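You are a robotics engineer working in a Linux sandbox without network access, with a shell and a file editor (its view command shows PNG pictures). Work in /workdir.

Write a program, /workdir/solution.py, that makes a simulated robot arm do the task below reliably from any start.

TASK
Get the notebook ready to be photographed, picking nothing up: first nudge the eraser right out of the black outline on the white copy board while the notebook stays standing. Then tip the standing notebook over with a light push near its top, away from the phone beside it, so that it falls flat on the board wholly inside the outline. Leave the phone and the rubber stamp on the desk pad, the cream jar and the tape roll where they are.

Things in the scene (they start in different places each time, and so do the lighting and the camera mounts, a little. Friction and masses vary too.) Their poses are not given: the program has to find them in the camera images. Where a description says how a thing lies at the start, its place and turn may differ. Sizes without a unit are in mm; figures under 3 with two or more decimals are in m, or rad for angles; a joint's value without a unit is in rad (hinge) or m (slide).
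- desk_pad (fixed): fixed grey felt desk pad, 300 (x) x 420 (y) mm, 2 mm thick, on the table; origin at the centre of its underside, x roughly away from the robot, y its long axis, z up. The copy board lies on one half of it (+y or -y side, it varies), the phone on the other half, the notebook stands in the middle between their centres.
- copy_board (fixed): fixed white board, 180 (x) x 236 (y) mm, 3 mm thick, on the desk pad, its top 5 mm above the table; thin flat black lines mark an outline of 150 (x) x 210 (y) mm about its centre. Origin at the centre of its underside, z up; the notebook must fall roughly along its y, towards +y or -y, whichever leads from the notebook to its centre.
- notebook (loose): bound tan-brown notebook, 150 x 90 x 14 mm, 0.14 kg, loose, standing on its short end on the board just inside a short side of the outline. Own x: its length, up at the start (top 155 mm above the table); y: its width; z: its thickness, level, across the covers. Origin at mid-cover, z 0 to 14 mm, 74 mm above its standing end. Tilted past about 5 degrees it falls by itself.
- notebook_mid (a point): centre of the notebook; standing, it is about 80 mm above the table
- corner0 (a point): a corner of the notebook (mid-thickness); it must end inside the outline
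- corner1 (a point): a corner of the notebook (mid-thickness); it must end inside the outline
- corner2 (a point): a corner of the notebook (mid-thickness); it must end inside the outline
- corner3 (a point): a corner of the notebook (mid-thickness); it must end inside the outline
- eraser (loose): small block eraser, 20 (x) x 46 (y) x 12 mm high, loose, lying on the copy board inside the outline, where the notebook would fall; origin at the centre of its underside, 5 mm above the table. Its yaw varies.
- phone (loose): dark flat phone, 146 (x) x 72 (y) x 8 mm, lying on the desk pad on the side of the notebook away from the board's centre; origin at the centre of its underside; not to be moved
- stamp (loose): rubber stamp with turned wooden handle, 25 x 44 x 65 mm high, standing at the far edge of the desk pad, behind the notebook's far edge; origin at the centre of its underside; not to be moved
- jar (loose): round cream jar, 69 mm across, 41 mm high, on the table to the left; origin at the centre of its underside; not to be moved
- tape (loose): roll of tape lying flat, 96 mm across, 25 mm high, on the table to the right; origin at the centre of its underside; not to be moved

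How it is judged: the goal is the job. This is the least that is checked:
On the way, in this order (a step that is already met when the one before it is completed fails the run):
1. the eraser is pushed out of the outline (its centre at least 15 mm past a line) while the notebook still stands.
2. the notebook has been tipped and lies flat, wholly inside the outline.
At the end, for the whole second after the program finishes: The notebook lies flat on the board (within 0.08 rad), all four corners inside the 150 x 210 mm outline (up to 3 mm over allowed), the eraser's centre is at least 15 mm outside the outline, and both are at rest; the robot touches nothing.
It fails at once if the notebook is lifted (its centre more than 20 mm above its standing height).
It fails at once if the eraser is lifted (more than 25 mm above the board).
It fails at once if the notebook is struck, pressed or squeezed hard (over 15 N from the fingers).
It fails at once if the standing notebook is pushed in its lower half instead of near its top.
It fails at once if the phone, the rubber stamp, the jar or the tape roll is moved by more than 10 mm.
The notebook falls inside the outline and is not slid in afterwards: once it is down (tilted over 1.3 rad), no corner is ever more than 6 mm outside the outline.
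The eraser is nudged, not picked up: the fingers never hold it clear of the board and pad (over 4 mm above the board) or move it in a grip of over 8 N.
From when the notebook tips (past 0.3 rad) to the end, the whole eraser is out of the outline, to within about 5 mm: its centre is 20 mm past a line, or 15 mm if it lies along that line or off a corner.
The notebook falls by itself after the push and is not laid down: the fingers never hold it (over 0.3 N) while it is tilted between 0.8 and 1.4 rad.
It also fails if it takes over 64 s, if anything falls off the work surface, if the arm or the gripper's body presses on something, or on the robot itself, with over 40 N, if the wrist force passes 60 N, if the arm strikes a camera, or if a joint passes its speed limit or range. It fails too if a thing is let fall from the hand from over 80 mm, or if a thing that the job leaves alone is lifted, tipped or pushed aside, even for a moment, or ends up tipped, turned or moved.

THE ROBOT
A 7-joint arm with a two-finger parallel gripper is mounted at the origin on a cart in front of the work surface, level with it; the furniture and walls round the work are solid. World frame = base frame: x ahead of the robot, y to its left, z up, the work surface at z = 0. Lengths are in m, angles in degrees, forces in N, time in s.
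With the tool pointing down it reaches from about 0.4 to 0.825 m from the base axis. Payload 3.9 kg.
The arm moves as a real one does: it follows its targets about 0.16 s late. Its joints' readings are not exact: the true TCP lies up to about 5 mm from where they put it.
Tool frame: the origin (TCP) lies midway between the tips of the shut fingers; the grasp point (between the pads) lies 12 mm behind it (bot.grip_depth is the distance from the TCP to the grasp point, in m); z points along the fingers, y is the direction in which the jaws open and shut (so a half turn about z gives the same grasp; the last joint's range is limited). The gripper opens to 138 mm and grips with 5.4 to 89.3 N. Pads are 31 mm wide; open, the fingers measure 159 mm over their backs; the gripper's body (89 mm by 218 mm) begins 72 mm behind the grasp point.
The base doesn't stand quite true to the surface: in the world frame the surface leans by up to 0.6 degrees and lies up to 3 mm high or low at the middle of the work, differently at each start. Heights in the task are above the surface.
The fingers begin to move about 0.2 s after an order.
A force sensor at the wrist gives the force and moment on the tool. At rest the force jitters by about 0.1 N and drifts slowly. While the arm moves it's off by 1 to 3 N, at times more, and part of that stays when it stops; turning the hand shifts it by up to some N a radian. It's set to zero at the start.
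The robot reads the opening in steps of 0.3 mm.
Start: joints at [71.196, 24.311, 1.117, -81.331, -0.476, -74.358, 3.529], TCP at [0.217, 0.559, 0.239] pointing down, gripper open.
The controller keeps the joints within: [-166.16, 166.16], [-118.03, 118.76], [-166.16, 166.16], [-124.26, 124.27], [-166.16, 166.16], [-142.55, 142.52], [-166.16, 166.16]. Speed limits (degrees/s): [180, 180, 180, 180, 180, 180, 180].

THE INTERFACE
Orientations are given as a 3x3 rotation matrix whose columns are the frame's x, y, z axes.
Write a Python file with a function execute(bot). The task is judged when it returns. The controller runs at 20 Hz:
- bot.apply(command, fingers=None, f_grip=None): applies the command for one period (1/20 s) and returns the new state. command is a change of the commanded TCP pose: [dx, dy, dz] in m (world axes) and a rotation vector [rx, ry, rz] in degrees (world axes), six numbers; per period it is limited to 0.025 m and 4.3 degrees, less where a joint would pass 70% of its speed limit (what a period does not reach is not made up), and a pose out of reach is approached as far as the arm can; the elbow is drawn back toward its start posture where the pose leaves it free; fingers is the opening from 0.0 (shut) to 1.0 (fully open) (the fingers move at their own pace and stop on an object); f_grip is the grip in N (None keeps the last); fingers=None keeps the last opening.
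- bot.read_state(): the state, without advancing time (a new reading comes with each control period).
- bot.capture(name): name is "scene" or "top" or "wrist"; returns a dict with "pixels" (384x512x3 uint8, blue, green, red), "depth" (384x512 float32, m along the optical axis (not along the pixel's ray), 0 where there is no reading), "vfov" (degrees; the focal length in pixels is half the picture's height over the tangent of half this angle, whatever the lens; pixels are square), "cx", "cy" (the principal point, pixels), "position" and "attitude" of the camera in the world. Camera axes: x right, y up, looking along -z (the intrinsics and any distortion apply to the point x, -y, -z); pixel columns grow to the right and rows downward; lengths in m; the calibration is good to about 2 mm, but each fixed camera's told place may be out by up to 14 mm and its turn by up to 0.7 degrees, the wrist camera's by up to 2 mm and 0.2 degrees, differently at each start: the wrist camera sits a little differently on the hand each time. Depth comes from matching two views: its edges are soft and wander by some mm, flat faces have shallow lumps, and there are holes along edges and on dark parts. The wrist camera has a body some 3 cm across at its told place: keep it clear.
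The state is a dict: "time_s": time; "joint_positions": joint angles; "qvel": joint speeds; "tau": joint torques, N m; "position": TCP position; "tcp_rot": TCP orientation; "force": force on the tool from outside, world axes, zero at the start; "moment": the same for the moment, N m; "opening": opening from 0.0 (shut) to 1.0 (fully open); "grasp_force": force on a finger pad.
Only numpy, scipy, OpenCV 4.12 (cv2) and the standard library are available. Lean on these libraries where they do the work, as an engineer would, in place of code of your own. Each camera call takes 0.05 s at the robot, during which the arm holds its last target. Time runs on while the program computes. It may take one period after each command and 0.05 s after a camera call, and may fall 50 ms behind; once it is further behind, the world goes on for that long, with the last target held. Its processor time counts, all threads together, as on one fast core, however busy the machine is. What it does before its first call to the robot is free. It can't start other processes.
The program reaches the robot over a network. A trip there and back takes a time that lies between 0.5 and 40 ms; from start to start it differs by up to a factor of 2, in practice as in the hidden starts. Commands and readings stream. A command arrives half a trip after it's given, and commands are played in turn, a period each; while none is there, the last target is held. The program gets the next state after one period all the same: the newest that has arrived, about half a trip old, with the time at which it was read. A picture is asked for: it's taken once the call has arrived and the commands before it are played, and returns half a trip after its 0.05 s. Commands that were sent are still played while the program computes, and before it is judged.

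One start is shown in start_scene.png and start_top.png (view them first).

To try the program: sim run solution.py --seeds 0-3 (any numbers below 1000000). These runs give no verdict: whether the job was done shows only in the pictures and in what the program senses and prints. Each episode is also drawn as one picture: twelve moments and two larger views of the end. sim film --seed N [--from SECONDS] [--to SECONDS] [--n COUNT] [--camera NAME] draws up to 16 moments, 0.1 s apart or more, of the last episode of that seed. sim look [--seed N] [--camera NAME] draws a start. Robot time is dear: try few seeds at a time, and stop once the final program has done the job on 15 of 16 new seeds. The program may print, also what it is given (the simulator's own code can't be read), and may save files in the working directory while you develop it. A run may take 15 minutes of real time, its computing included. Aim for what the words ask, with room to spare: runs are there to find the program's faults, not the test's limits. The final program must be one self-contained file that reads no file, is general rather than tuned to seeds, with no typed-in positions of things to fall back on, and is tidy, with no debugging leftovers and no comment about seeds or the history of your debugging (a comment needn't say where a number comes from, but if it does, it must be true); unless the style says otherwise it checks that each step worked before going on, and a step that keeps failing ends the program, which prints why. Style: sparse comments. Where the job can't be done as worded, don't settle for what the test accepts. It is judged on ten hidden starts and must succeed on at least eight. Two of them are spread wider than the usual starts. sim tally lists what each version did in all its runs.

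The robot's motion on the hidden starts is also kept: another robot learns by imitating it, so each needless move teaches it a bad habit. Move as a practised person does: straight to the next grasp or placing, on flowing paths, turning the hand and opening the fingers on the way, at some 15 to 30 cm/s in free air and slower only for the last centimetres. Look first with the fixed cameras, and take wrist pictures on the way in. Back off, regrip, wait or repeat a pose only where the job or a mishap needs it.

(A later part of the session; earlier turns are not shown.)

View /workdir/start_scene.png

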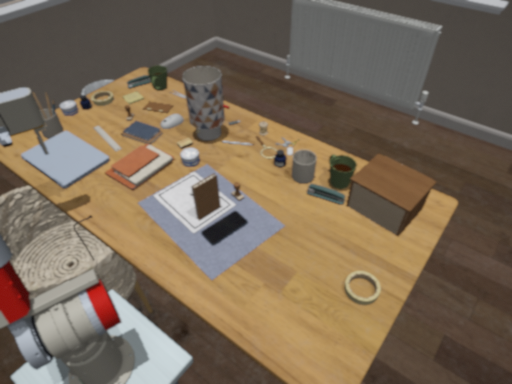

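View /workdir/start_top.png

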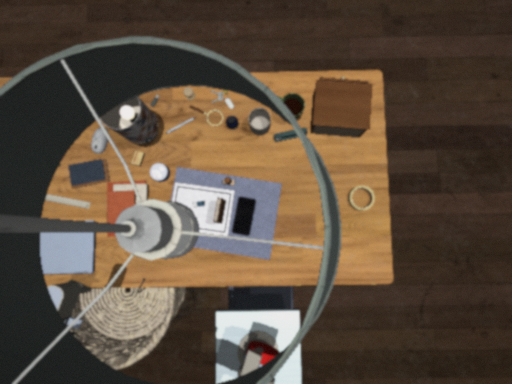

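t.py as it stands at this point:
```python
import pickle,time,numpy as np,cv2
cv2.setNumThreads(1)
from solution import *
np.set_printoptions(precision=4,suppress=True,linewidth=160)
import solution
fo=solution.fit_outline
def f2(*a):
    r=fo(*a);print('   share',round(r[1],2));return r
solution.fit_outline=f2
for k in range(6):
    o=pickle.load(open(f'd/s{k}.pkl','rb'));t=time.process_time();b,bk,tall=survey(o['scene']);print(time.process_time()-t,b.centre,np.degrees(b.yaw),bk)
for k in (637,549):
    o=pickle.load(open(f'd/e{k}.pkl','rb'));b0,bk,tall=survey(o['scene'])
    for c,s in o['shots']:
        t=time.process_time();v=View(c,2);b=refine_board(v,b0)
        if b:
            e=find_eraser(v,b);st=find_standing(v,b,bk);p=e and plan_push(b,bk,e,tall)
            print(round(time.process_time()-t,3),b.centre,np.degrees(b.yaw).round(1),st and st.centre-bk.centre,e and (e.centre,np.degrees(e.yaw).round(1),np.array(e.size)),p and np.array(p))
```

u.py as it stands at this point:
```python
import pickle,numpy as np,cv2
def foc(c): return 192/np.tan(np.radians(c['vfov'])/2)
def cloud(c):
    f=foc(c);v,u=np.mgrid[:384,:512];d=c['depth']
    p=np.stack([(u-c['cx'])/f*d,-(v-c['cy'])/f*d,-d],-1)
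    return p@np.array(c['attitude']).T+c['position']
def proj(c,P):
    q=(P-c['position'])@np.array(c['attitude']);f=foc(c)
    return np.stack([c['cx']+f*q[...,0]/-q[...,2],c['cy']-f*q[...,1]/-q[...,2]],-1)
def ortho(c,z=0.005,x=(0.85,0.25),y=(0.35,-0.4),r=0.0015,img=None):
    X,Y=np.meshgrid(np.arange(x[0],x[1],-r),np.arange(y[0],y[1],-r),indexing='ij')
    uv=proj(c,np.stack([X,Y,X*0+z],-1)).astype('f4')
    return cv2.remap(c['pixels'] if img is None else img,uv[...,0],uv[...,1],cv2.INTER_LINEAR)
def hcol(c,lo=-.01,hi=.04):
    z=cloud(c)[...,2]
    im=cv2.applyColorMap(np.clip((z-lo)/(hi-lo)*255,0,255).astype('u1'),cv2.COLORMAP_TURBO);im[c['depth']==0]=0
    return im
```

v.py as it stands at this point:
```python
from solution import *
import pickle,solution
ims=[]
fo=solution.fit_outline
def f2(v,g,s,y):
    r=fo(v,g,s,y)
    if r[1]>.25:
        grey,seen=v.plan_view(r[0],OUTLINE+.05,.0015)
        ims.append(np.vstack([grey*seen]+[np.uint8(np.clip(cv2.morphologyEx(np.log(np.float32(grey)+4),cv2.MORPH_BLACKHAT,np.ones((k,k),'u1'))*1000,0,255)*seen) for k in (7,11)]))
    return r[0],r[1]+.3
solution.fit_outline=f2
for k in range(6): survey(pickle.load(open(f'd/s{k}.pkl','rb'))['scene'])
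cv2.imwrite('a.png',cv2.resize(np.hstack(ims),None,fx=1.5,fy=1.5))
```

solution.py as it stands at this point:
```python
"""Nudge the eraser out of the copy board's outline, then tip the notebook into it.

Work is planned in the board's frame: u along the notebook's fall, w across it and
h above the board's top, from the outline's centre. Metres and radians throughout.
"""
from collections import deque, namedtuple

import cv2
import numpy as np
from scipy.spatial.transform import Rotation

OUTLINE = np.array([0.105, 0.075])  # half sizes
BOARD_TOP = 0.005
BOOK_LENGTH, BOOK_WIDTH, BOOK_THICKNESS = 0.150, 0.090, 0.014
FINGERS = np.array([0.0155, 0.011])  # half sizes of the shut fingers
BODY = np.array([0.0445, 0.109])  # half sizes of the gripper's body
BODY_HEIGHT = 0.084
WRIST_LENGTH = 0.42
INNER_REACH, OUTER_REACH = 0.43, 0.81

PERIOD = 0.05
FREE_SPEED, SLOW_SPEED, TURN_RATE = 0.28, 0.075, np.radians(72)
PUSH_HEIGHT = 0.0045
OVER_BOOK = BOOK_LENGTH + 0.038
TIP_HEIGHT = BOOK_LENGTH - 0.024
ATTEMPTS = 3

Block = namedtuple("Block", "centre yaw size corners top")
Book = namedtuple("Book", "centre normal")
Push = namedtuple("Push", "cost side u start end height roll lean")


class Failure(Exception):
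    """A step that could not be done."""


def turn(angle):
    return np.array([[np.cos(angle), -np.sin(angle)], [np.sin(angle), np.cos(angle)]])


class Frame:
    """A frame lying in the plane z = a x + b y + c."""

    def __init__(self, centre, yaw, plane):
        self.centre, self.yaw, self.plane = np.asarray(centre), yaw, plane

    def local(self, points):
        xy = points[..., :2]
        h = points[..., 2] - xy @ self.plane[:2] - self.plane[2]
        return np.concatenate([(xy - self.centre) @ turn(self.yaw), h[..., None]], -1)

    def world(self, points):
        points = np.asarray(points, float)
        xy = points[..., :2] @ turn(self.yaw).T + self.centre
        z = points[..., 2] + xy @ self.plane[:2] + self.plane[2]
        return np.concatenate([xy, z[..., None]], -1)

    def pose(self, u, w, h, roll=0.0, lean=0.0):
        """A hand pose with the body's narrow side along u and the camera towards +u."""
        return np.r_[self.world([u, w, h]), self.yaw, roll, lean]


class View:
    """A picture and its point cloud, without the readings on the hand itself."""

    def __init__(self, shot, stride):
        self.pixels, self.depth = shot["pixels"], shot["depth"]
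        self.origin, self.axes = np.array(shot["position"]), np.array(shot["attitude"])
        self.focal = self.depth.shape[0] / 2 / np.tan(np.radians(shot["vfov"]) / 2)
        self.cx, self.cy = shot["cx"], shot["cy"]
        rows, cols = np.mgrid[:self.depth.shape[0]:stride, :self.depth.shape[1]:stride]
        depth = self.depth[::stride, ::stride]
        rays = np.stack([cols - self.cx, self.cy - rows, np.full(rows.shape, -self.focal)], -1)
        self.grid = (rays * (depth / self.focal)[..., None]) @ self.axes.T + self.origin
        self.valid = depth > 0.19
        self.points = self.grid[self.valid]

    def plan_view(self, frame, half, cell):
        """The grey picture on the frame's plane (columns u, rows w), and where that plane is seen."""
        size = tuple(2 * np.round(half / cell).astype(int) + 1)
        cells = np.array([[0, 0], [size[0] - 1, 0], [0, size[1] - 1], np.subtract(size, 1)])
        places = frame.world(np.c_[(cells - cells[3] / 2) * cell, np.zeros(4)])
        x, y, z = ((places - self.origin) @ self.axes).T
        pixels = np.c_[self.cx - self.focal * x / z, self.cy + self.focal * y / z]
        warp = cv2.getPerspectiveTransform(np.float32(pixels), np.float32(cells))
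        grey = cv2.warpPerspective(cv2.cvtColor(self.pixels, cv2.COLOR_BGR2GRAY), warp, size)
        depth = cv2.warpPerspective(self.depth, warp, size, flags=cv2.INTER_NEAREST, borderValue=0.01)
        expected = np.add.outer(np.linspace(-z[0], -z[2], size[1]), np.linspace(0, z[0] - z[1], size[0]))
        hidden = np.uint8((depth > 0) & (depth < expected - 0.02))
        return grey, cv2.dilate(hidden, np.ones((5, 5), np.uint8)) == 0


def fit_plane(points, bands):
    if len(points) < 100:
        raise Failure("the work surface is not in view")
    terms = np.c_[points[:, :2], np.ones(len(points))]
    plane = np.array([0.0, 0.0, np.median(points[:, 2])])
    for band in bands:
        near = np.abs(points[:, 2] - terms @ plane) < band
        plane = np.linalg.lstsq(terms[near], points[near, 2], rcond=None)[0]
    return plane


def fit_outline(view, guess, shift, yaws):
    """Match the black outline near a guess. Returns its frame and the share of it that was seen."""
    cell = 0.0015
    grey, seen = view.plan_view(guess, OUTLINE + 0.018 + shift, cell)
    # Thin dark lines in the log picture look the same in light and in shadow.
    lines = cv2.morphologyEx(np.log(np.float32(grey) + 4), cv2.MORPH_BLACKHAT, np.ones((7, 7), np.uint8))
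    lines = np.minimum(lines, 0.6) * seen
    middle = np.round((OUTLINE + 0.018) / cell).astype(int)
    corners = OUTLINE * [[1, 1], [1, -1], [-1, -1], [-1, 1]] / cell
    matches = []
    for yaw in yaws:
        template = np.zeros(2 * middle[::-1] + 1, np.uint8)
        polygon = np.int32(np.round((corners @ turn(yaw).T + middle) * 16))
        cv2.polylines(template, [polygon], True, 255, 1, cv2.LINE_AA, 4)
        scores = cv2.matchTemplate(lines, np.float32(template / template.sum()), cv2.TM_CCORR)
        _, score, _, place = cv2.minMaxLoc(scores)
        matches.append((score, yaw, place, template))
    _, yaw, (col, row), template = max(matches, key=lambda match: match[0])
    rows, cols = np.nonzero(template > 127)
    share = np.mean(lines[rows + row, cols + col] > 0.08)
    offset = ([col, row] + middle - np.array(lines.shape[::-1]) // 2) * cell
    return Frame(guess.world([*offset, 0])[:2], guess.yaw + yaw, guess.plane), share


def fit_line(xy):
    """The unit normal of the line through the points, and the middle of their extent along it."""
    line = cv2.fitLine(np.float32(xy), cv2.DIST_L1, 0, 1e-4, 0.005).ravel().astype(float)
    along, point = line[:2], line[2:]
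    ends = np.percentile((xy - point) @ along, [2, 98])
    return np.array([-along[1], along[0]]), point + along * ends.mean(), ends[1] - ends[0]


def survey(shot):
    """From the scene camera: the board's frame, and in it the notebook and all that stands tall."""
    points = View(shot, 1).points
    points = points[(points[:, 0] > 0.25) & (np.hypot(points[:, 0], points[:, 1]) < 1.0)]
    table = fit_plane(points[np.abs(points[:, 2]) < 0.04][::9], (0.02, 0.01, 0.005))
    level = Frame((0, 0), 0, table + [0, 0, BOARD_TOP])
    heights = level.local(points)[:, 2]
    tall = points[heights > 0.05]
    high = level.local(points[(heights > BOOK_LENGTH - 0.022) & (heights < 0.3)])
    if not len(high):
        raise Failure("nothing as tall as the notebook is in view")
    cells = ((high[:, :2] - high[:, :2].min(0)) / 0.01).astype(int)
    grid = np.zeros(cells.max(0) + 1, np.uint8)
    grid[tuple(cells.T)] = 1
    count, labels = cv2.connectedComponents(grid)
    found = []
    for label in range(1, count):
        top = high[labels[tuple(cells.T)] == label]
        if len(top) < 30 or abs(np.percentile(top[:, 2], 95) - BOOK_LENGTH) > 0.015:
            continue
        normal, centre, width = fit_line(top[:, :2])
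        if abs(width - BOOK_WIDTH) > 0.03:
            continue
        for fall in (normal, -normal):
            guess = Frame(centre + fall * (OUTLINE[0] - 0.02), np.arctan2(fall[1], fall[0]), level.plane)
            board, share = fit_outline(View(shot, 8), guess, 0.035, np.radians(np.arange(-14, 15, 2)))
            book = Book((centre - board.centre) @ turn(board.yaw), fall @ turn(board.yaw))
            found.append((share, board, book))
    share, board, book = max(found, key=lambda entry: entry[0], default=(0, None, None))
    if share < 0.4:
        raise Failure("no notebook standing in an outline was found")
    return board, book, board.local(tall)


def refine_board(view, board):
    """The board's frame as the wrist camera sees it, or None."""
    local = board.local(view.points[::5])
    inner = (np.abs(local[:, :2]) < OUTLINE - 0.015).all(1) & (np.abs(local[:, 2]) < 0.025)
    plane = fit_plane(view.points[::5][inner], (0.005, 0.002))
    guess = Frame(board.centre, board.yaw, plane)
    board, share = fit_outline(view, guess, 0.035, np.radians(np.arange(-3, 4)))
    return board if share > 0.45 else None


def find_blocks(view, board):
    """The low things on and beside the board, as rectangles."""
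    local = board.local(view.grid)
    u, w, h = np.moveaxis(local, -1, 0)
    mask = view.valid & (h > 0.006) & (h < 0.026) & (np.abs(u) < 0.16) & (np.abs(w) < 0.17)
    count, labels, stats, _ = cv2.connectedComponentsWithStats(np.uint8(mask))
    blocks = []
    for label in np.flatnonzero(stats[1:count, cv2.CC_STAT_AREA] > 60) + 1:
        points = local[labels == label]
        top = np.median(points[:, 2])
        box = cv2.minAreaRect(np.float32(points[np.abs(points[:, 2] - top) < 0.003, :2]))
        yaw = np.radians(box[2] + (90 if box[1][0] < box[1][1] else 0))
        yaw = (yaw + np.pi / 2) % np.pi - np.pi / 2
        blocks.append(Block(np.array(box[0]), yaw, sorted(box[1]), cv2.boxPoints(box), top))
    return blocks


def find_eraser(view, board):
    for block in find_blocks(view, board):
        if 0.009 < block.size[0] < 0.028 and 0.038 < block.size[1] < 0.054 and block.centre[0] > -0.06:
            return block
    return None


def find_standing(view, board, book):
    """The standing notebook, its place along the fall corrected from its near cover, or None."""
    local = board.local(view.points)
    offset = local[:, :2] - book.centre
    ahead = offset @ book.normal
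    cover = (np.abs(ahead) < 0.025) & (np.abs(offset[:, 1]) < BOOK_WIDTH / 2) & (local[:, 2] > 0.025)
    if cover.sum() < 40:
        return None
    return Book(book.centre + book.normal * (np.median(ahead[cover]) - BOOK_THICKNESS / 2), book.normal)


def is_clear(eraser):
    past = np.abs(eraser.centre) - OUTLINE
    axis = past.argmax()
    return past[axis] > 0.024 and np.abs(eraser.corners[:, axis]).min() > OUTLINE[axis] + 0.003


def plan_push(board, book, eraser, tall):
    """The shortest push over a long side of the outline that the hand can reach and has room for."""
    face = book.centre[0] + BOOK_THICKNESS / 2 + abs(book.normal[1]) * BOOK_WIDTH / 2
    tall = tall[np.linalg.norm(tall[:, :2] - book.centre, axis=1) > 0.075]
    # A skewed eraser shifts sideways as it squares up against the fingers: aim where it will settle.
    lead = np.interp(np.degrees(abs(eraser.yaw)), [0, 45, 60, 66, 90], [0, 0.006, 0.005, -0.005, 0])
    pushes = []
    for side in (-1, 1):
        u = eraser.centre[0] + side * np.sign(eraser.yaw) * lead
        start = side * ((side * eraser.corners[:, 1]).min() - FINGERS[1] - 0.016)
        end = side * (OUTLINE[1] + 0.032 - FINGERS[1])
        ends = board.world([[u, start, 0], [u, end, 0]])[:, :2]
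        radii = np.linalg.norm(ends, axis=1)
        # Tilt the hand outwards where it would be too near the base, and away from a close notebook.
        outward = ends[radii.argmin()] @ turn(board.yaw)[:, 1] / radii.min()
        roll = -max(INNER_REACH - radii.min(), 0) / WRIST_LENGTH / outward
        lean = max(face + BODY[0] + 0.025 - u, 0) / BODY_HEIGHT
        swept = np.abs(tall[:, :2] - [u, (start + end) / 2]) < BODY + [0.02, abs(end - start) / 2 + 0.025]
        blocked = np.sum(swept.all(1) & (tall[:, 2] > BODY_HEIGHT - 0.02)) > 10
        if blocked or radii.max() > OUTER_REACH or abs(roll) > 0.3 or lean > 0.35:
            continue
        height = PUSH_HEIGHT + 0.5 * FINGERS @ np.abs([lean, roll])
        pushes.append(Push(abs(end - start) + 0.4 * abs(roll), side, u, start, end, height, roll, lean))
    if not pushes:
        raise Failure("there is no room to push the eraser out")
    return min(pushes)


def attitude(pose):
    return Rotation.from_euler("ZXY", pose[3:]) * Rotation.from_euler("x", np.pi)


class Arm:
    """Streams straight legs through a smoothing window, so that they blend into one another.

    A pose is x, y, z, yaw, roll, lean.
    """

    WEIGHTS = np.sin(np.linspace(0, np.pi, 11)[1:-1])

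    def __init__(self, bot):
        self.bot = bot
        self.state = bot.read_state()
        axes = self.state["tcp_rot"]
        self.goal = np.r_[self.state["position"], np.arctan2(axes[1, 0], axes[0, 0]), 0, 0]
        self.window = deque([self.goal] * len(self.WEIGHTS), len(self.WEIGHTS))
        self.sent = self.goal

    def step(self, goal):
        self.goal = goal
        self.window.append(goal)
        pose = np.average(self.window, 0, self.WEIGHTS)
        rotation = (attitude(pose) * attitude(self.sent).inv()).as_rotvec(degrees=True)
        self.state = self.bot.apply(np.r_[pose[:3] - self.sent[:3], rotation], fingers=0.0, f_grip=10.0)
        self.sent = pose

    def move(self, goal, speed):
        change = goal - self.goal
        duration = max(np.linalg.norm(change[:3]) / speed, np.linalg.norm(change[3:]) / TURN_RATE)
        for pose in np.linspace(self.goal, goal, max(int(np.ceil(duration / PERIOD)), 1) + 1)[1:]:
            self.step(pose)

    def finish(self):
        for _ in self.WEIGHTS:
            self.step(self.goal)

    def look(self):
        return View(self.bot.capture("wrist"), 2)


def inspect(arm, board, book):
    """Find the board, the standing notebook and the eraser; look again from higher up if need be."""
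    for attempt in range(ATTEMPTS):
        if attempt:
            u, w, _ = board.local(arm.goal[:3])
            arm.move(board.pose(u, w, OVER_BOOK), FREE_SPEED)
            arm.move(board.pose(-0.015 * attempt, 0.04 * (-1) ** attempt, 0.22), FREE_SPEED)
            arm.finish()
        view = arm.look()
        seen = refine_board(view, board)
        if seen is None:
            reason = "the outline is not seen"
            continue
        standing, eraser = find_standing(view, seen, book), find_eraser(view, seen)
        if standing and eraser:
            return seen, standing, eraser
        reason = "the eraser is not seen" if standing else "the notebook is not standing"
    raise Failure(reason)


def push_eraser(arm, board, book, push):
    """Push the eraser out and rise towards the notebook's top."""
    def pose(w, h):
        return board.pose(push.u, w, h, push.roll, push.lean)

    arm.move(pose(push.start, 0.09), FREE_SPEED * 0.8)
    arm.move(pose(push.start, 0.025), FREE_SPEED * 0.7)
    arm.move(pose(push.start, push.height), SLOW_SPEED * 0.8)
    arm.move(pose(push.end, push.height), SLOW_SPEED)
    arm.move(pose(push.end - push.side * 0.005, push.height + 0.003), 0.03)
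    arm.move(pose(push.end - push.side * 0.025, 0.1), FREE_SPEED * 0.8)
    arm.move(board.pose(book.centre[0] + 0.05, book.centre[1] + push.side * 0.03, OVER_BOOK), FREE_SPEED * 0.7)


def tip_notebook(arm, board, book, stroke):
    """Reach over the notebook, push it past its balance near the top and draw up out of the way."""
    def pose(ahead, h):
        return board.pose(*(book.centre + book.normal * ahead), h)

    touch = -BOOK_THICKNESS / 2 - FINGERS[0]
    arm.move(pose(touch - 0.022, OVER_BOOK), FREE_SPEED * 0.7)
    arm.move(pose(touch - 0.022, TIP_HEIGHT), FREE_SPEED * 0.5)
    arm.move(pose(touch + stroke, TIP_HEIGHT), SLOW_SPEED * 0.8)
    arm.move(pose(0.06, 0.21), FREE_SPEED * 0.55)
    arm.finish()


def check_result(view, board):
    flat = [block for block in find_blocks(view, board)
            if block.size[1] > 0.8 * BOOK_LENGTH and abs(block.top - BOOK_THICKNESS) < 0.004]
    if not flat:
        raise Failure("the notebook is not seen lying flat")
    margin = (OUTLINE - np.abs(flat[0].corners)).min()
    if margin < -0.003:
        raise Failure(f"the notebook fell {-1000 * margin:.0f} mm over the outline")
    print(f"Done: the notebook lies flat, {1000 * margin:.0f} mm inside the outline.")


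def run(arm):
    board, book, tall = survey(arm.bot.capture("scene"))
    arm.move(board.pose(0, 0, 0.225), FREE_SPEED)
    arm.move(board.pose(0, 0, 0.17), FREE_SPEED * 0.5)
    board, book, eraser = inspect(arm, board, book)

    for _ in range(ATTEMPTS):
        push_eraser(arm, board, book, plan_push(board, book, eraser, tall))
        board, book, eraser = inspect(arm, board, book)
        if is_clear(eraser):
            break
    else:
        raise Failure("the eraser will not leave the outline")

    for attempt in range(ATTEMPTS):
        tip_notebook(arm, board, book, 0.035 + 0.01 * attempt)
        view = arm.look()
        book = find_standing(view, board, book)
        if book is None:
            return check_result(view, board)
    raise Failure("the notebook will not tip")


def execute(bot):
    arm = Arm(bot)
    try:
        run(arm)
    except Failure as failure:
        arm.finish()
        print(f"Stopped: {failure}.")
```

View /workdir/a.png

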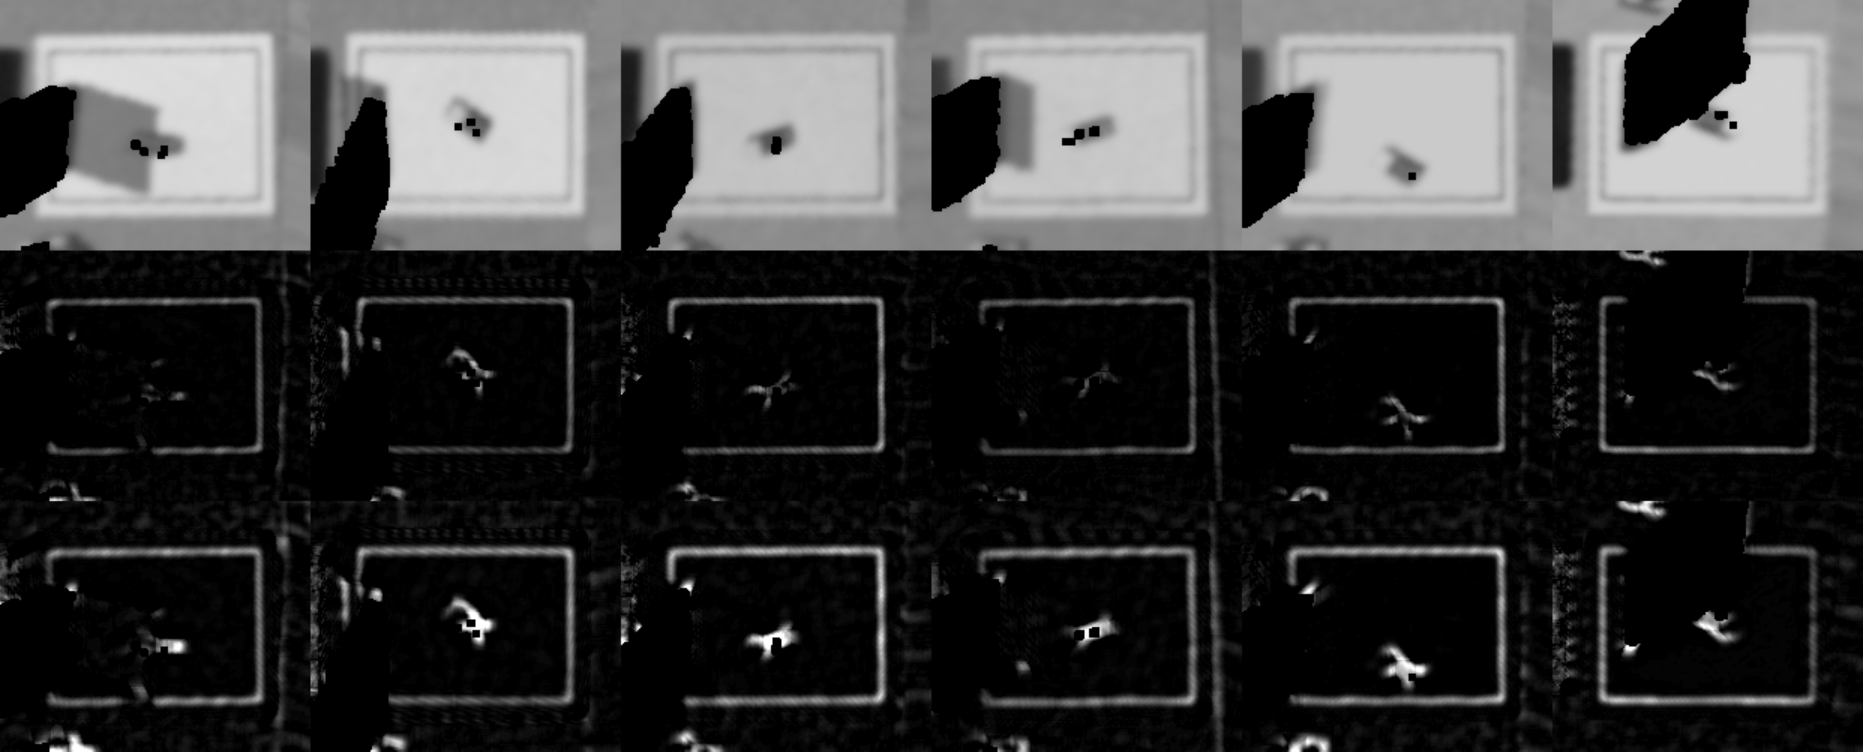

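```bash
cd /workdir; python3 - <<'E'
s=open('solution.py').read()
s=s.replace("def fit_outline(view, guess, shift, yaws):","def fit_outline(view, guess, yaws, contrast):")
s=s.replace("OUTLINE + 0.018 + shift, cell","OUTLINE + 0.055, cell").replace("np.ones((7, 7), np.uint8))","np.ones((9, 9), np.uint8))")
s=s.replace("np.minimum(lines, 0.6)","np.minimum(lines, contrast)").replace("> 0.08)\n    offset","> 0.45 * contrast)\n    offset")
s=s.replace("fit_outline(View(shot, 8), guess, 0.035, np.radians(np.arange(-14, 15, 2)))","fit_outline(view, guess, np.radians(np.arange(-14, 15, 2)), 0.1)")
s=s.replace("    points = View(shot, 1).points\n","    view = View(shot, 1)\n    points = view.points\n")
s=s.replace("guess, 0.035, np.radians(np.arange(-3, 4)))","guess, np.radians(np.arange(-3, 4)), 0.6)")
s=s.replace("    found = []\n","    labels = labels[tuple(cells.T)]\n    found = []\n").replace("high[labels[tuple(cells.T)] == label]","high[labels == label]")
open('solution.py','w').write(s)
E
OMP_NUM_THREADS=1 python3 t.py
cat > tail.py <<'E'

import pickle as _pk, time as _t
_execute=execute
np.set_printoptions(precision=4,suppress=True,linewidth=200)
def _wrap(name,fmt):
    f=globals()[name]
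    def g(*a):
        r=f(*a);print(name,fmt(r) if r is not None else None);return r
    globals()[name]=g
_wrap('survey',lambda r:(r[0].centre,round(np.degrees(r[0].yaw)),r[1]))
_wrap('inspect',lambda r:(r[0].centre,round(np.degrees(r[0].yaw)),'book',r[1].centre,'eraser',r[2].centre,round(np.degrees(r[2].yaw)),round(float(r[2].top),4)))
_wrap('plan_push',lambda r:np.array(r))
_sh=[];_fo=fit_outline
def fit_outline(*a):
    r=_fo(*a);_sh.append(round(float(r[1]),2));return r
_log=[];_shots=[];_step=Arm.step
def _s(self,g):
    _step(self,g);_log.append((self.sent,self.state))
Arm.step=_s
class _B:
    def __init__(s,b): s.b=b;s.apply=b.apply;s.read_state=b.read_state
    def capture(s,n):
        c=s.b.capture(n);_shots.append((len(_log),c));return c
def execute(bot):
    s0=bot.read_state()
    _execute(_B(bot))
    k=int(abs(_shots[0][1]['position'][0])*1e6)%100000
    T=np.array([s['time_s'] for _,s in _log])
    print('id',k,'start',s0['position'],'shares',_sh,'gaps',np.diff(T)[np.diff(T)>.07],'t0',T[0],'q4',min(s['joint_positions'][3] for _,s in _log).round(1),'q7',max(abs(s['joint_positions'][6]) for _,s in _log).round(1))
    _pk.dump(dict(log=_log,shots=_shots),open(f'/workdir/d/r{k}.pkl','wb'))
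E
cat solution.py tail.py > dev.py
```

```text
   share 0.26
   share 0.8
0.29546282199999996 [ 0.5323 -0.0132] -110.65638376578131 Book(centre=array([-0.0753,  0.0041]), normal=array([0.9945, 0.1045]))
   share 0.23
   share 0.81
0.292119216 [ 0.6024 -0.0142] -69.98439322047102 Book(centre=array([-0.0773,  0.0057]), normal=array([ 0.9994, -0.0349]))
   share 0.24
   share 0.82
0.28506098699999993 [ 0.5995 -0.0694] -87.51425697011231 Book(centre=array([-0.082 , -0.0045]), normal=array([ 1., -0.]))
   share 0.24
   share 0.82
0.28727149500000015 [ 0.6217 -0.0149] -110.48145893599138 Book(centre=array([-0.0788, -0.0058]), normal=array([0.9994, 0.0349]))
   share 0.25
   share 0.85
0.28308959599999994 [ 0.5852 -0.0817] -110.54423553766743 Book(centre=array([-0.0848,  0.0077]), normal=array([0.9945, 0.1045]))
   share 0.83
   share 0.29
0.29235776000000024 [0.5446 0.0503] 77.82088791303923 Book(centre=array([-0.0874, -0.0181]), normal=array([0.9994, 0.0349]))
   share 0.24
   share 0.82
   share 0.4
   share 0.64
0.072 [ 0.6255 -0.0131] -111.5 [-0.0091 -0.0003] (array([0.0041, 0.0041]), np.float64(-15.7), array([0.0186, 0.0449])) [ 0.1421 -1.      0.0062  0.0461 -0.096   0.0045  0.      0.    ]
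   share 0.8
0.071 [ 0.626  -0.0117] -111.5 [-0.0077 -0.0003] (array([0.0047, 0.0045]), np.float64(-15.9), array([0.0191, 0.045 ])) [ 0.1428 -1.      0.0068  0.0468 -0.096   0.0045  0.      0.    ]
   share 0.81
0.072 [ 0.626  -0.0117] -111.5 [-0.0076 -0.0003] (array([0.0049, 0.0041]), np.float64(-13.0), array([0.0192, 0.046 ])) [ 0.1417 -1.      0.0066  0.0457 -0.096   0.0045  0.      0.    ]
   share 0.8
0.072 [ 0.626  -0.0117] -111.5 [-0.0072 -0.0003] (array([0.0048, 0.0041]), np.float64(-15.7), array([0.0192, 0.0454])) [ 0.1425 -1.      0.0069  0.0465 -0.096   0.0045  0.      0.    ]
   share 0.73
0.07 [ 0.626  -0.0117] -111.5 None None None
   share 0.53
0.069 [ 0.626  -0.0117] -111.5 None None None
   share 0.83
   share 0.29
   share 0.61
0.072 [0.544  0.0474] 76.8 None (array([ 0.0062, -0.0037]), np.float64(20.3), array([0.0097, 0.0447])) [ 0.1316 -1.      0.0035  0.0356 -0.096   0.0045 -0.      0.    ]
   share 0.76
0.07 [0.544  0.0474] 76.8 None None None
   share 0.72
0.073 [0.544  0.0474] 76.8 [0.0077 0.0003] (array([0.0044, 0.    ]), np.float64(21.2), array([0.0191, 0.0464])) [ 0.1403  1.      0.0072 -0.0443  0.096   0.0045 -0.      0.    ]
   share 0.72
0.073 [0.544  0.0474] 76.8 [0.0077 0.0003] (array([0.0043, 0.    ]), np.float64(23.1), array([0.0194, 0.0455])) [ 0.1409  1.      0.0074 -0.0449  0.096   0.0045 -0.      0.    ]
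   share 0.7
0.073 [0.544  0.0474] 76.8 [0.0077 0.0003] (array([ 0.0043, -0.    ]), np.float64(21.5), array([0.0195, 0.0462])) [ 0.1405 -1.      0.0015  0.0445 -0.096   0.0045 -0.      0.    ]
   share 0.64
0.072 [0.544  0.0474] 76.8 None (array([ 0.0043, -0.0004]), np.float64(18.7), array([0.02  , 0.0451])) [ 0.1393 -1.      0.0018  0.0433 -0.096   0.0045 -0.      0.    ]
   share 0.48
0.071 [0.544  0.0474] 76.8 None (array([0.0046, 0.0001]), np.float64(20.0), array([0.0213, 0.0459])) [ 0.1408  1.      0.0073 -0.0448  0.096   0.0045 -0.      0.    ]
```

```bash
cd /workdir; python3 - <<'E'
s=open('solution.py').read()
s=s.replace("""        if 0.009 < block.size[0] < 0.028 and 0.038 < block.size[1] < 0.054 and block.centre[0] > -0.06:
""","""        width = 0.020 if block.top < 0.0145 else 0.012  # it may have rolled onto its side
        if (np.abs(block.size - [width, 0.046]) < 0.006).all() and block.centre[0] > -0.06:
""").replace("sorted(box[1])","np.sort(box[1])")
s=s.replace("pose(0, 0, 0.225)","pose(-0.01, 0, 0.23)").replace("pose(0, 0, 0.17)","pose(-0.01, 0, 0.175)")
open('solution.py','w').write(s)
E
cat solution.py tail.py > dev.py; sim run dev.py --seeds 0,7,9
```

```text
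seed 0: ran (12.12 s, 0.25 s of it while the program computed)
  peaks (forces smoothed over 0.04 s; joint_speed as a share of its limit): {'wrist_N': 3.39, 'joint_speed': 0.24}
  printed:
    survey (array([ 0.6217, -0.0149]), -110, Book(centre=array([-0.0788, -0.0058]), normal=array([0.9994, 0.0349])))
    inspect (array([ 0.6275, -0.0122]), -111, 'book', array([-0.0868, -0.006 ]), 'eraser', array([0.0054, 0.0031]), -16, 0.0116)
    plan_push [ 0.1415 -1.      0.0075  0.0455 -0.096   0.0045  0.      0.    ]
    inspect (array([ 0.6255, -0.0131]), -111, 'book', array([-0.0877, -0.0061]), 'eraser', array([ 0.0059, -0.0991]), 3, 0.0087)
    Done: the notebook lies flat, 23 mm inside the outline.
    id 51295 start [0.2117 0.5626 0.2321] shares [0.24, 0.82, 0.81, 0.73] gaps [0.1167 0.1167] t0 0.3583 q4 -103.0 q7 123.5
seed 7: ran (11.37 s, 0.22 s of it while the program computed)
  peaks (forces smoothed over 0.04 s; joint_speed as a share of its limit): {'wrist_N': 2.6, 'joint_speed': 0.27}
  printed:
    survey (array([0.4197, 0.0623]), -100, Book(centre=array([-0.0777,  0.0033]), normal=array([0.9994, 0.0349])))
    inspect (array([0.4266, 0.058 ]), -101, 'book', array([-0.0853,  0.003 ]), 'eraser', array([-0.003 ,  0.0263]), -3, 0.0117)
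    plan_push [ 0.1165  1.     -0.0035 -0.0113  0.096   0.0046 -0.0229  0.    ]
    inspect (array([0.4269, 0.0595]), -101, 'book', array([-0.0837,  0.0031]), 'eraser', array([-0.0019,  0.1139]), -2, 0.0086)
    Done: the notebook lies flat, 21 mm inside the outline.
    id 71903 start [0.2146 0.5617 0.238 ] shares [0.27, 0.84, 0.81, 0.71] gaps [0.1083 0.1167] t0 0.325 q4 -117.6 q7 123.6
seed 9: ran (11.51 s, 0.25 s of it while the program computed)
  peaks (forces smoothed over 0.04 s; joint_speed as a share of its limit): {'wrist_N': 2.53, 'joint_speed': 0.31}
  printed:
    survey (array([ 0.4629, -0.0105]), 106, Book(centre=array([-0.0861, -0.006 ]), normal=array([ 0.9945, -0.1045])))
    inspect (array([ 0.4715, -0.019 ]), 105, 'book', array([-0.0806, -0.0066]), 'eraser', array([-0.004 , -0.0185]), 3, 0.0115)
    plan_push [ 0.115  -1.     -0.0044  0.019  -0.096   0.005  -0.      0.0594]
    inspect (array([ 0.4716, -0.0252]), 105, 'book', array([-0.0748, -0.0072]), 'eraser', array([ 0.0021, -0.1141]), 1, 0.0085)
    Done: the notebook lies flat, 13 mm inside the outline.
    id 53479 start [0.2092 0.5632 0.2321] shares [0.9, 0.24, 0.8, 0.51] gaps [0.1084 0.1166] t0 0.3583 q4 -115.7 q7 119.1
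seed 0 drawn, picture: /workdir/pics/film_11_0.png
seed 7 drawn, picture: /workdir/pics/film_11_7.png
seed 9 drawn, picture: /workdir/pics/film_11_9.png
3 run
```

View /workdir/pics/film_11_9.png

```bash
cd /workdir; cat > an.py <<'E'
import pickle,sys,numpy as np,cv2
from solution import *
from u import hcol
np.set_printoptions(precision=1,suppress=True,linewidth=200)
rows=[]
for k in sys.argv[1:]:
    o=pickle.load(open(f'd/r{k}.pkl','rb'));b,bk,_=survey(o['shots'][0][1]);b=refine_board(View(o['shots'][1][1],2),b)
    print(k,[n for n,_ in o['shots']],b.plane*1000)
    for i,(c,s) in enumerate(o['log']):
        if i>o['shots'][1][0]-8 and i%3==0: print(i,round(s['time_s'],2),b.local(c[:3])*1000,b.local(s['position'])*1000,s['force'])
    rows.append(np.hstack([c['pixels'] for n,c in o['shots'][1:4]]))
cv2.imwrite('a.png',np.vstack(rows))
E
python3 an.py 51295 53479
```

View /workdir/a.png

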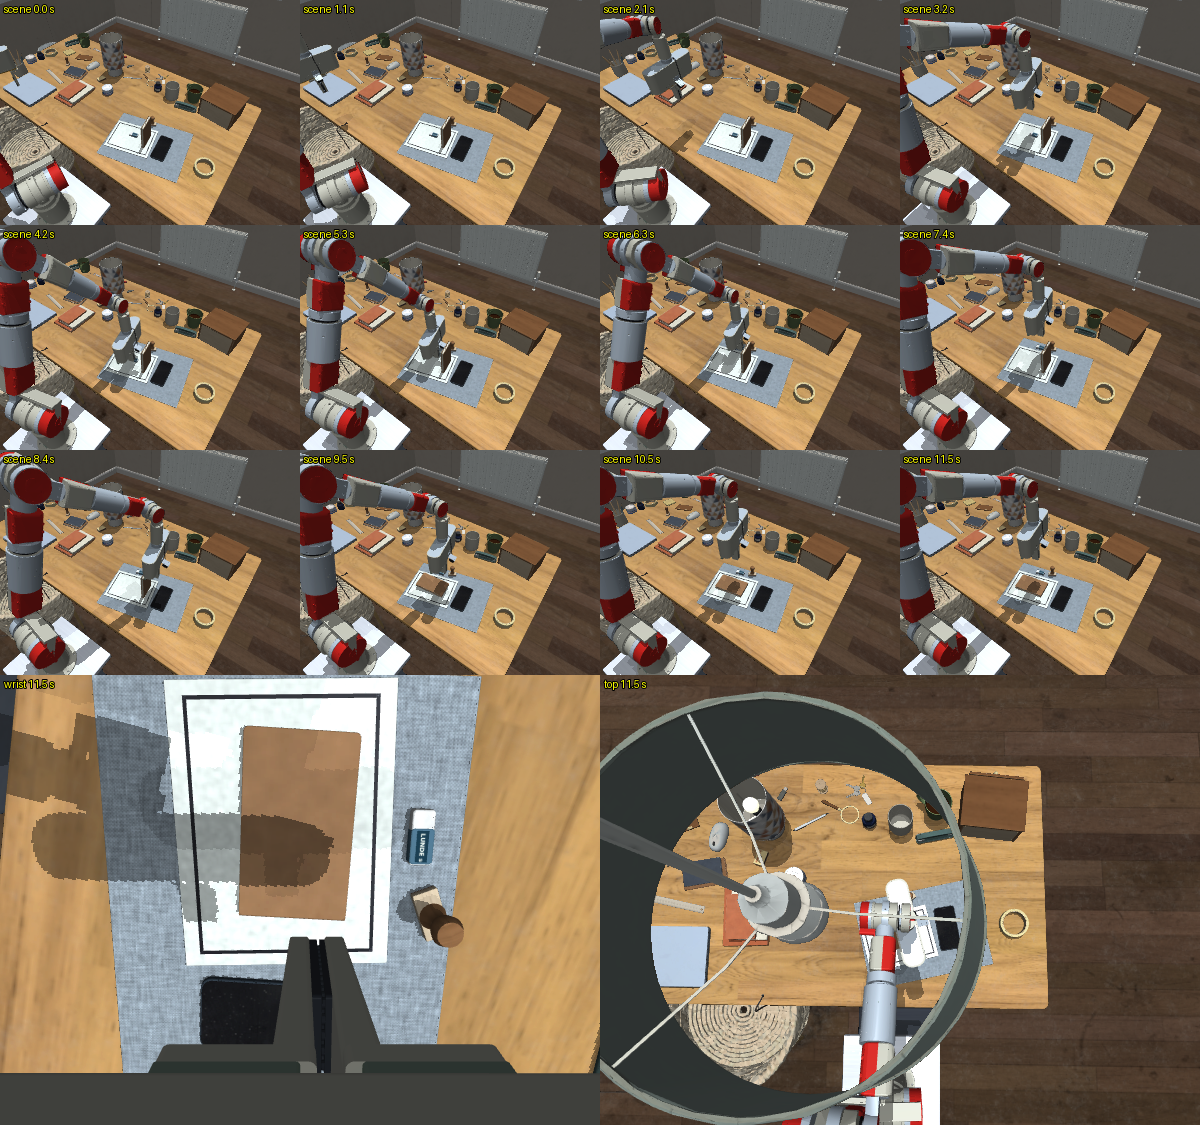

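```text
51295 [0, 59, 145, 206] [0.1 1.8 6.1]
54 3.06 [-11.9 -14.8 234.5] [-32.6 -42.5 246.4] [-0.1 -7.5  0.7]
57 3.21 [ -5.8  -5.2 219.9] [-10.4 -12.5 242.5] [-0.8 -8.3  0.2]
60 3.42 [ -5.2  -3.6 199.1] [ -3.1   2.6 227. ] [-1.2 -6.  -0.2]
63 3.58 [ -3.5   2.7 175. ] [ -8.7   2.8 210.1] [-1.4 -7.9 -0.4]
66 3.73 [ -0.2  15.4 147.5] [ -7.    6.7 185.3] [-2.2 -8.  -0.3]
69 3.88 [  3.6  30.2 118.8] [ -2.9  18.8 158.2] [-1.1 -6.6 -0. ]
72 4.03 [ 6.4 41.  90.3] [  2.8  33.7 129.1] [-1.7 -7.1 -0.2]
75 4.17 [ 7.5 45.2 62.2] [  7.7  45.8 100.3] [-1.3 -8.2 -0.3]
78 4.33 [ 7.5 45.5 37.2] [12.1 54.  72.2] [-1.2 -7.7 -0.7]
81 4.47 [ 7.5 45.5 20.4] [15.2 55.4 47.2] [-1.2 -7.6 -1.2]
84 4.62 [ 7.5 44.7 10.9] [11.8 53.4 29.5] [-1.4 -7.8 -0.9]
87 4.78 [ 7.5 40.   5.9] [ 8.8 51.2 19.1] [-1.5 -8.  -0.6]
90 4.92 [ 7.5 30.6  4.5] [ 7.3 45.6 11.4] [-0.8 -7.4 -0.1]
93 5.08 [ 7.5 19.4  4.5] [ 7.7 34.7  5.8] [-1.6 -7.9 -1.3]
96 5.22 [7.5 8.2 4.5] [ 7.6 25.6  8.5] [-0.9 -8.  -0.3]
99 5.38 [ 7.5 -2.9  4.5] [ 7.9 15.2 10.2] [-1.4 -7.3 -0.3]
102 5.53 [  7.5 -14.1   4.5] [ 8.6  4.5 10.9] [-1.4 -7.9 -0.1]
105 5.67 [  7.5 -25.3   4.5] [ 8.7 -6.6 11.1] [-1.  -7.6 -0.1]
108 5.83 [  7.5 -36.4   4.5] [  8.6 -17.7  11.2] [-1.3 -7.8 -0.4]
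111 5.97 [  7.5 -47.6   4.5] [  8.6 -28.9  11.1] [-1.2 -7.8 -0. ]
114 6.12 [  7.5 -58.8   4.5] [  8.6 -40.1  11.1] [-1.5 -7.4 -0.5]
117 6.28 [  7.5 -69.9   4.5] [  8.5 -51.3  11.1] [-1.8 -7.6 -0.4]
120 6.42 [  7.5 -81.1   4.5] [  8.5 -62.4  11.1] [-1.9 -7.7 -0.7]
123 6.58 [  7.5 -90.    4.8] [  8.5 -73.5  11.2] [-2.  -7.6 -0.4]
126 6.72 [  7.5 -92.4   8. ] [  8.5 -82.5  11.6] [-1.3 -7.4 -0.3]
129 6.88 [  7.5 -88.3  22.2] [  8.9 -87.1  14.7] [-1.7 -7.7 -1.1]
132 7.03 [  7.5 -82.1  48.6] [ 10.  -88.3  25.4] [-1.7 -7.9 -1.9]
135 7.17 [  6.7 -75.3  79. ] [  9.6 -81.4  49.9] [-1.7 -7.  -0.4]
138 7.33 [  1.6 -67.4 106.9] [  8.6 -74.2  79.1] [-1.2 -7.5 -0.4]
141 7.47 [ -8.6 -58.3 132. ] [  4.1 -66.4 107.1] [-1.9 -7.4 -0.2]
144 7.62 [-20.7 -48.7 156. ] [ -5.  -57.8 132.4] [-1.9 -7.5 -1.1]
147 7.84 [-35.3 -39.4 176.3] [-19.4 -45.2 160.6] [-1.4 -7.6 -1.6]
150 7.99 [-56.6 -30.7 186.4] [-29.5 -37.6 181.8] [-2.6 -8.3  0.3]
153 8.14 [-83.7 -22.6 187.9] [-45.7 -26.8 194.4] [-2.5 -8.1  0.2]
156 8.29 [-110.1  -15.   186.5] [-70.  -17.6 197.9] [-1.  -7.4 -0.4]
159 8.44 [-126.3  -10.4  177.7] [-98.5 -11.1 196.7] [-1.9 -7.9  0.1]
162 8.59 [-130.6   -9.1  160.2] [-122.6   -6.6  187.7] [-0.3 -5.6  0.3]
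165 8.74 [-130.1   -9.1  140.9] [-127.6   -3.3  172.2] [-2.  -7.3  1. ]
168 8.89 [-126.5   -9.   129. ] [-130.5   -0.6  152.9] [-1.7 -8.1 -1.2]
171 9.04 [-119.2   -8.7  125.8] [-126.6   -4.5  138.6] [-2.1 -7.4 -0.9]
174 9.19 [-110.7   -8.4  125.8] [-119.3   -3.3  132. ] [-1.2 -7.9 -0.4]
177 9.34 [-102.1   -8.1  125.8] [-110.3   -3.2  127.2] [-1.1 -7.3 -1.2]
180 9.49 [-93.6  -7.8 125.8] [-102.    -2.5  129.2] [-1.8 -7.3 -0.4]
183 9.64 [-85.1  -7.5 125.7] [-93.4  -1.8 131.1] [-1.  -8.1 -0.1]
186 9.79 [-76.1  -7.2 128.7] [-85.   -1.6 132. ] [-1.7 -7.3 -0.5]
189 9.94 [-66.2  -6.9 139.9] [-76.2  -1.2 135.2] [-2.  -7.2 -1. ]
192 10.09 [-55.4  -6.5 158. ] [-66.3  -1.  145.3] [-1.  -7.2 -0.4]
195 10.24 [-44.4  -6.1 177.4] [-53.7  -4.3 159.5] [-3.9 -6.9 -0.4]
198 10.39 [-34.2  -5.7 195.5] [-43.7  -2.  180. ] [-1.4 -7.2 -0.7]
201 10.54 [-27.9  -5.5 206.7] [-34.1  -0.4 198.9] [-1.  -8.   0.3]
204 10.69 [-26.2  -5.5 209.7] [-27.3   0.5 211. ] [-1.2 -7.8  0.6]
53479 [0, 54, 132, 194] [-13.   -3.    8.5]
48 2.76 [ 20.4   9.2 238.8] [ 57.2  12.  248.2] [ 0.9  0.3 -0. ]
51 2.91 [  3.    6.4 227.3] [ 19.3   7.  245.8] [1.4 1.9 0.2]
54 3.12 [  0.4   6.1 207.8] [ -8.7   2.8 233.2] [ 0.7 -1.1 -0.2]
57 3.27 [ -0.1   7.3 183.9] [ -6.4  -3.1 218.3] [ 0.8  0.7 -0. ]
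60 3.42 [ -1.2  10.4 154.7] [ -3.6   0.1 194.9] [ 0.3  0.8 -0.4]
63 3.57 [ -2.8  14.6 122.5] [ -3.9   2.3 166.6] [ 0.8  0.6 -0.7]
66 3.72 [-3.9 17.7 91.4] [ -6.4   6.4 135.1] [ 0.1 -0.6 -0.5]
69 3.87 [-4.4 18.9 62.2] [ -7.6   9.5 103.9] [ 0.3 -0.2  0.1]
72 4.02 [-4.4 19.  37.2] [-8.  10.6 74.8] [ 0.6  1.1 -0.9]
75 4.17 [-4.4 19.  20.5] [-7.9 11.  49.5] [ 0.4  0.5 -0.1]
78 4.32 [-4.4 18.3 11.2] [-8.1 11.  31.5] [ 0.6  0.6 -0.7]
81 4.47 [-4.4 13.6  6.3] [-8.9 10.8 20.3] [ 0.4  0.9 -0.8]
84 4.62 [-4.4  4.1  5. ] [-9.1 10.4 13. ] [ 0.5  0.4 -0.4]
87 4.77 [-4.4 -7.   5. ] [-10.5   1.6  10.7] [ 1.1 -0.2 -0.3]
90 4.92 [ -4.4 -18.1   5. ] [-11.2 -10.3  10.9] [ 0.5  0.9 -0.1]
93 5.07 [ -4.4 -29.2   5. ] [-11.  -22.2  11.1] [ 0.4  0.6 -0.7]
96 5.22 [ -4.4 -40.4   5. ] [-10.2 -33.9  11.3] [ 0.6  0.6 -0.7]
99 5.37 [ -4.4 -51.5   5. ] [ -9.8 -45.3  11.3] [ 0.8  0.4 -0.5]
102 5.52 [ -4.4 -62.6   5. ] [ -9.7 -56.5  11.4] [-0.   0.6 -0.1]
105 5.67 [ -4.4 -73.7   5. ] [ -9.7 -67.7  11.4] [ 0.3  0.2 -0.3]
108 5.82 [ -4.4 -84.6   5. ] [ -9.9 -78.7  11.4] [ 0.5  0.4 -0.7]
111 5.97 [ -4.4 -91.6   5.6] [ -9.9 -89.4  11.5] [ 0.4  1.1 -0.7]
114 6.12 [ -4.4 -91.6  11.6] [ -9.9 -96.5  12.2] [ 0.7  0.5 -0.9]
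117 6.27 [ -4.4 -86.4  30.2] [ -9.9 -96.5  14.2] [ 1.3  0.5 -3.1]
120 6.42 [ -4.4 -79.9  59.1] [ -9.6 -91.6  31.7] [ 0.5  0.4 -1.6]
123 6.57 [ -5.5 -72.8  88.7] [ -9.  -86.5  60.2] [ 0.7  1.5 -0.7]
126 6.72 [ -9.6 -64.6 115.6] [ -8.3 -80.3  89.7] [ 0.5  0.4 -0.4]
129 6.87 [-16.3 -55.4 140. ] [ -8.9 -73.2 117.3] [ 0.6  2.3 -0.6]
132 7.08 [-23.8 -46.  163.6] [-22.  -59.5 152.5] [ 0.3 -0.1  0.2]
135 7.23 [-36.1 -36.5 181. ] [-29.6 -51.8 167.6] [ 0.   0.8 -1.4]
138 7.38 [-56.7 -26.9 187.7] [-39.  -44.9 184.5] [0.5 0.  0.2]
141 7.53 [-82.1 -17.2 188.1] [-57.3 -36.1 192.6] [ 0.   0.4 -0.4]
144 7.68 [-106.2   -8.2  186.8] [-81.4 -26.7 194.7] [ 0.1  0.6 -0.5]
147 7.83 [-121.    -2.6  178.1] [-106.   -17.3  196.5] [ 1.4  0.9 -0.3]
150 7.98 [-125.    -1.1  160.6] [-126.9  -11.4  190.2] [-0.3 -0.8 -0.1]
153 8.13 [-124.5   -1.1  141.3] [-132.8  -12.   172.9] [ 0.8  0.4 -0.7]
156 8.28 [-120.9   -1.5  129.4] [-131.    -7.4  152. ] [ 1.1 -0.  -1.1]
159 8.43 [-113.7   -2.3  126.2] [-127.6   -7.5  138.6] [ 0.3 -0.2 -1.5]
162 8.58 [-105.2   -3.2  126.2] [-120.2   -8.5  133.2] [ 0.2  0.4 -0.4]
165 8.73 [-96.7  -4.1 126.2] [-111.3   -9.   129.6] [ 0.5  0.6 -1. ]
168 8.88 [-88.2  -4.9 126.2] [-103.   -10.2  130.4] [ 1.1  0.9 -0.8]
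171 9.03 [-79.7  -5.8 126.2] [-94.6 -11.3 131.7] [ 0.2  0.4 -1.2]
174 9.18 [-70.8  -6.8 129.1] [-86.1 -12.2 132.6] [ 0.5  0.6 -0.5]
177 9.33 [-60.9  -7.8 140.3] [-77.7 -14.  135.8] [ 0.5  0.6 -1.4]
180 9.48 [-50.2  -8.9 158.5] [-67.  -12.5 144.8] [ 0.9 -0.1 -0.8]
183 9.63 [-39.2 -10.1 177.8] [-55.8 -11.9 160.5] [ 0.2  0.7 -0.7]
186 9.78 [-29.  -11.2 196. ] [-45.7 -15.1 181. ] [ 0.4 -0.1  0.1]
189 9.93 [-22.8 -11.8 207.2] [-35.8 -17.2 199.5] [ 0.3  0.2 -0. ]
192 10.08 [-21.1 -12.  210.1] [-27.5 -18.8 211.4] [-0.1  0.4 -0. ]
```

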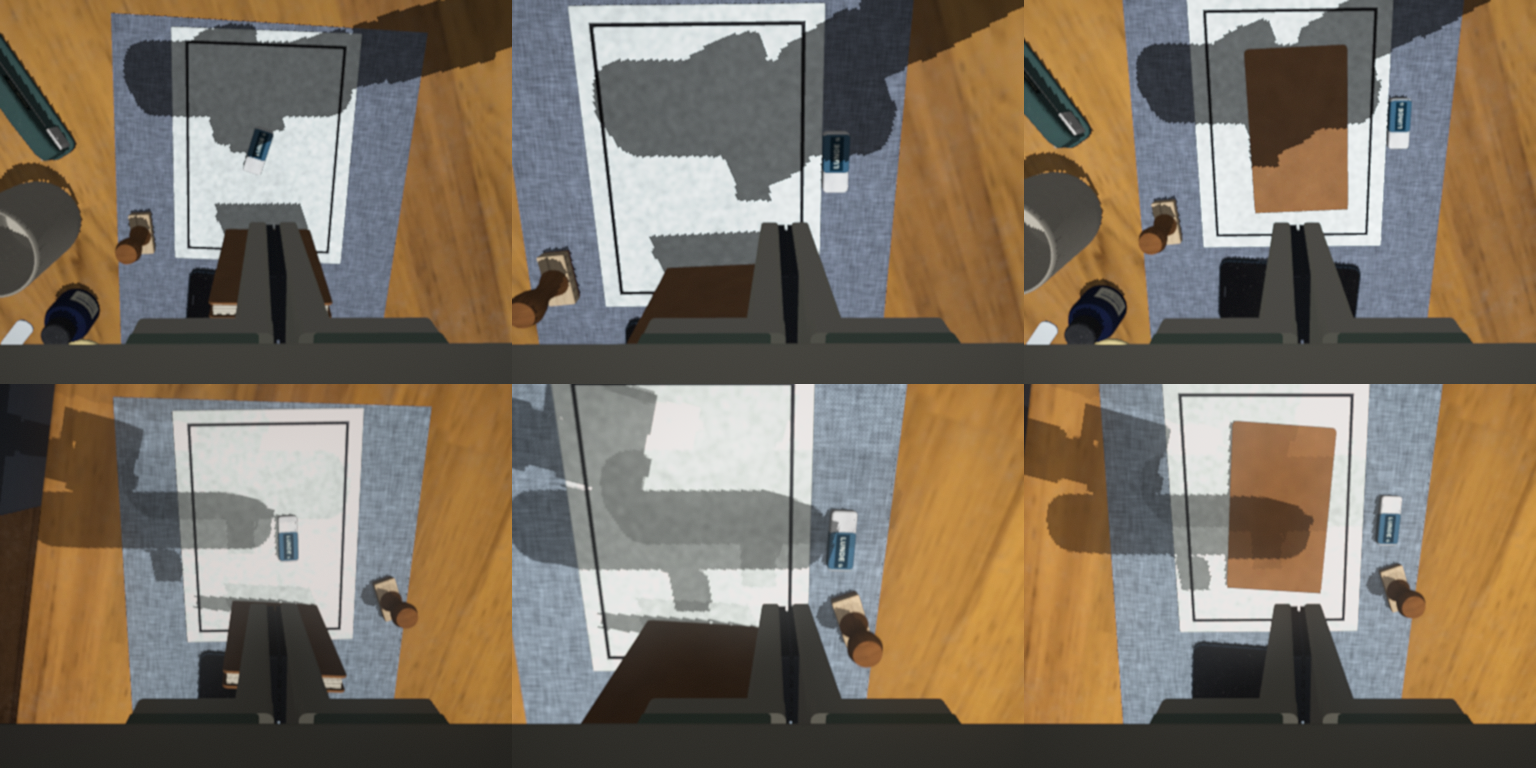

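```bash
cd /workdir; cat > v.py <<'E'
import pickle,sys,numpy as np,cv2
from solution import *
from u import cloud
np.set_printoptions(precision=1,suppress=True,linewidth=200)
M=np.array([[0,.9641,.2656],[1,0,0],[0,.2656,-.9641]]);off=np.array([.0785,-.0056,-.1786])
for k in (51295,71903,53479):
    o=pickle.load(open(f'd/r{k}.pkl','rb'));b0,bk,_=survey(o['shots'][0][1]);b=refine_board(View(o['shots'][1][1],2),b0)
    for n,c in o['shots'][1:]:
        v=View(c,1);L=b.local(v.points)
        m=(abs(L[:,0]-.02)<.07)&(abs(L[:,1])<.085)&(abs(L[:,2])<.004)
        # width between the long lines
        g,seen=v.plan_view(b,np.array([.05,.085]),.00025);pr=np.array([np.median(r[s]) if s.any() else 255 for r,s in zip(g,seen)])
        def ctr(sl):
            p=pr[sl];w=np.clip((p.min()+np.median(p))/2-p,0,None);return (np.arange(len(pr))[sl]*w).sum()/w.sum()*.25
        c2=dict(c,position=off,attitude=M);P=cloud(c2)[(c['depth']>0)&(c['depth']<.2)]
        f=P[(P[:,2]<-.01)&(P[:,2]>-.045)&(abs(P[:,1])<.01)&(abs(P[:,1])>.004)]
        col=c['depth'][:,250:290];tip=np.argmax(((col>0)&(col<.21)).sum(1)>15)
        body=P[(P[:,0]>.03)&(P[:,2]<-.1)]
        print(k,round(v.origin[2],3),'h',round(np.median(L[m,2])*1e3,2),'width',round(ctr(slice(-70,None))-ctr(slice(0,70)),2),'fx',round(np.median(f[:,0])*1e3,2),tip,np.median(body,0)*1e3)
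E
python3 v.py
```

```text
51295 0.423 h 0.02 width 149.96 fx 13.79 223 [nan nan nan]
51295 0.32 h -0.35 width 149.67 fx 13.74 223 [nan nan nan]
51295 0.398 h -0.62 width 149.7 fx 13.82 223 [nan nan nan]
71903 0.409 h -0.01 width 150.12 fx 14.61 221 [nan nan nan]
71903 0.314 h -0.48 width 150.07 fx 14.6 221 [nan nan nan]
71903 0.391 h -0.56 width 149.98 fx 14.55 221 [nan nan nan]
53479 0.42 h -0.02 width 150.29 fx 14.56 220 [nan nan nan]
53479 0.314 h 0.13 width 150.79 fx 14.63 220 [nan nan nan]
53479 0.395 h -0.05 width 150.48 fx 14.59 221 [nan nan nan]
numpy/_core/fromnumeric.py:3860: RuntimeWarning: Mean of empty slice.
  return _methods._mean(a, axis=axis, dtype=dtype,
numpy/_core/_methods.py:136: RuntimeWarning: invalid value encountered in divide
  ret = um.true_divide(
```

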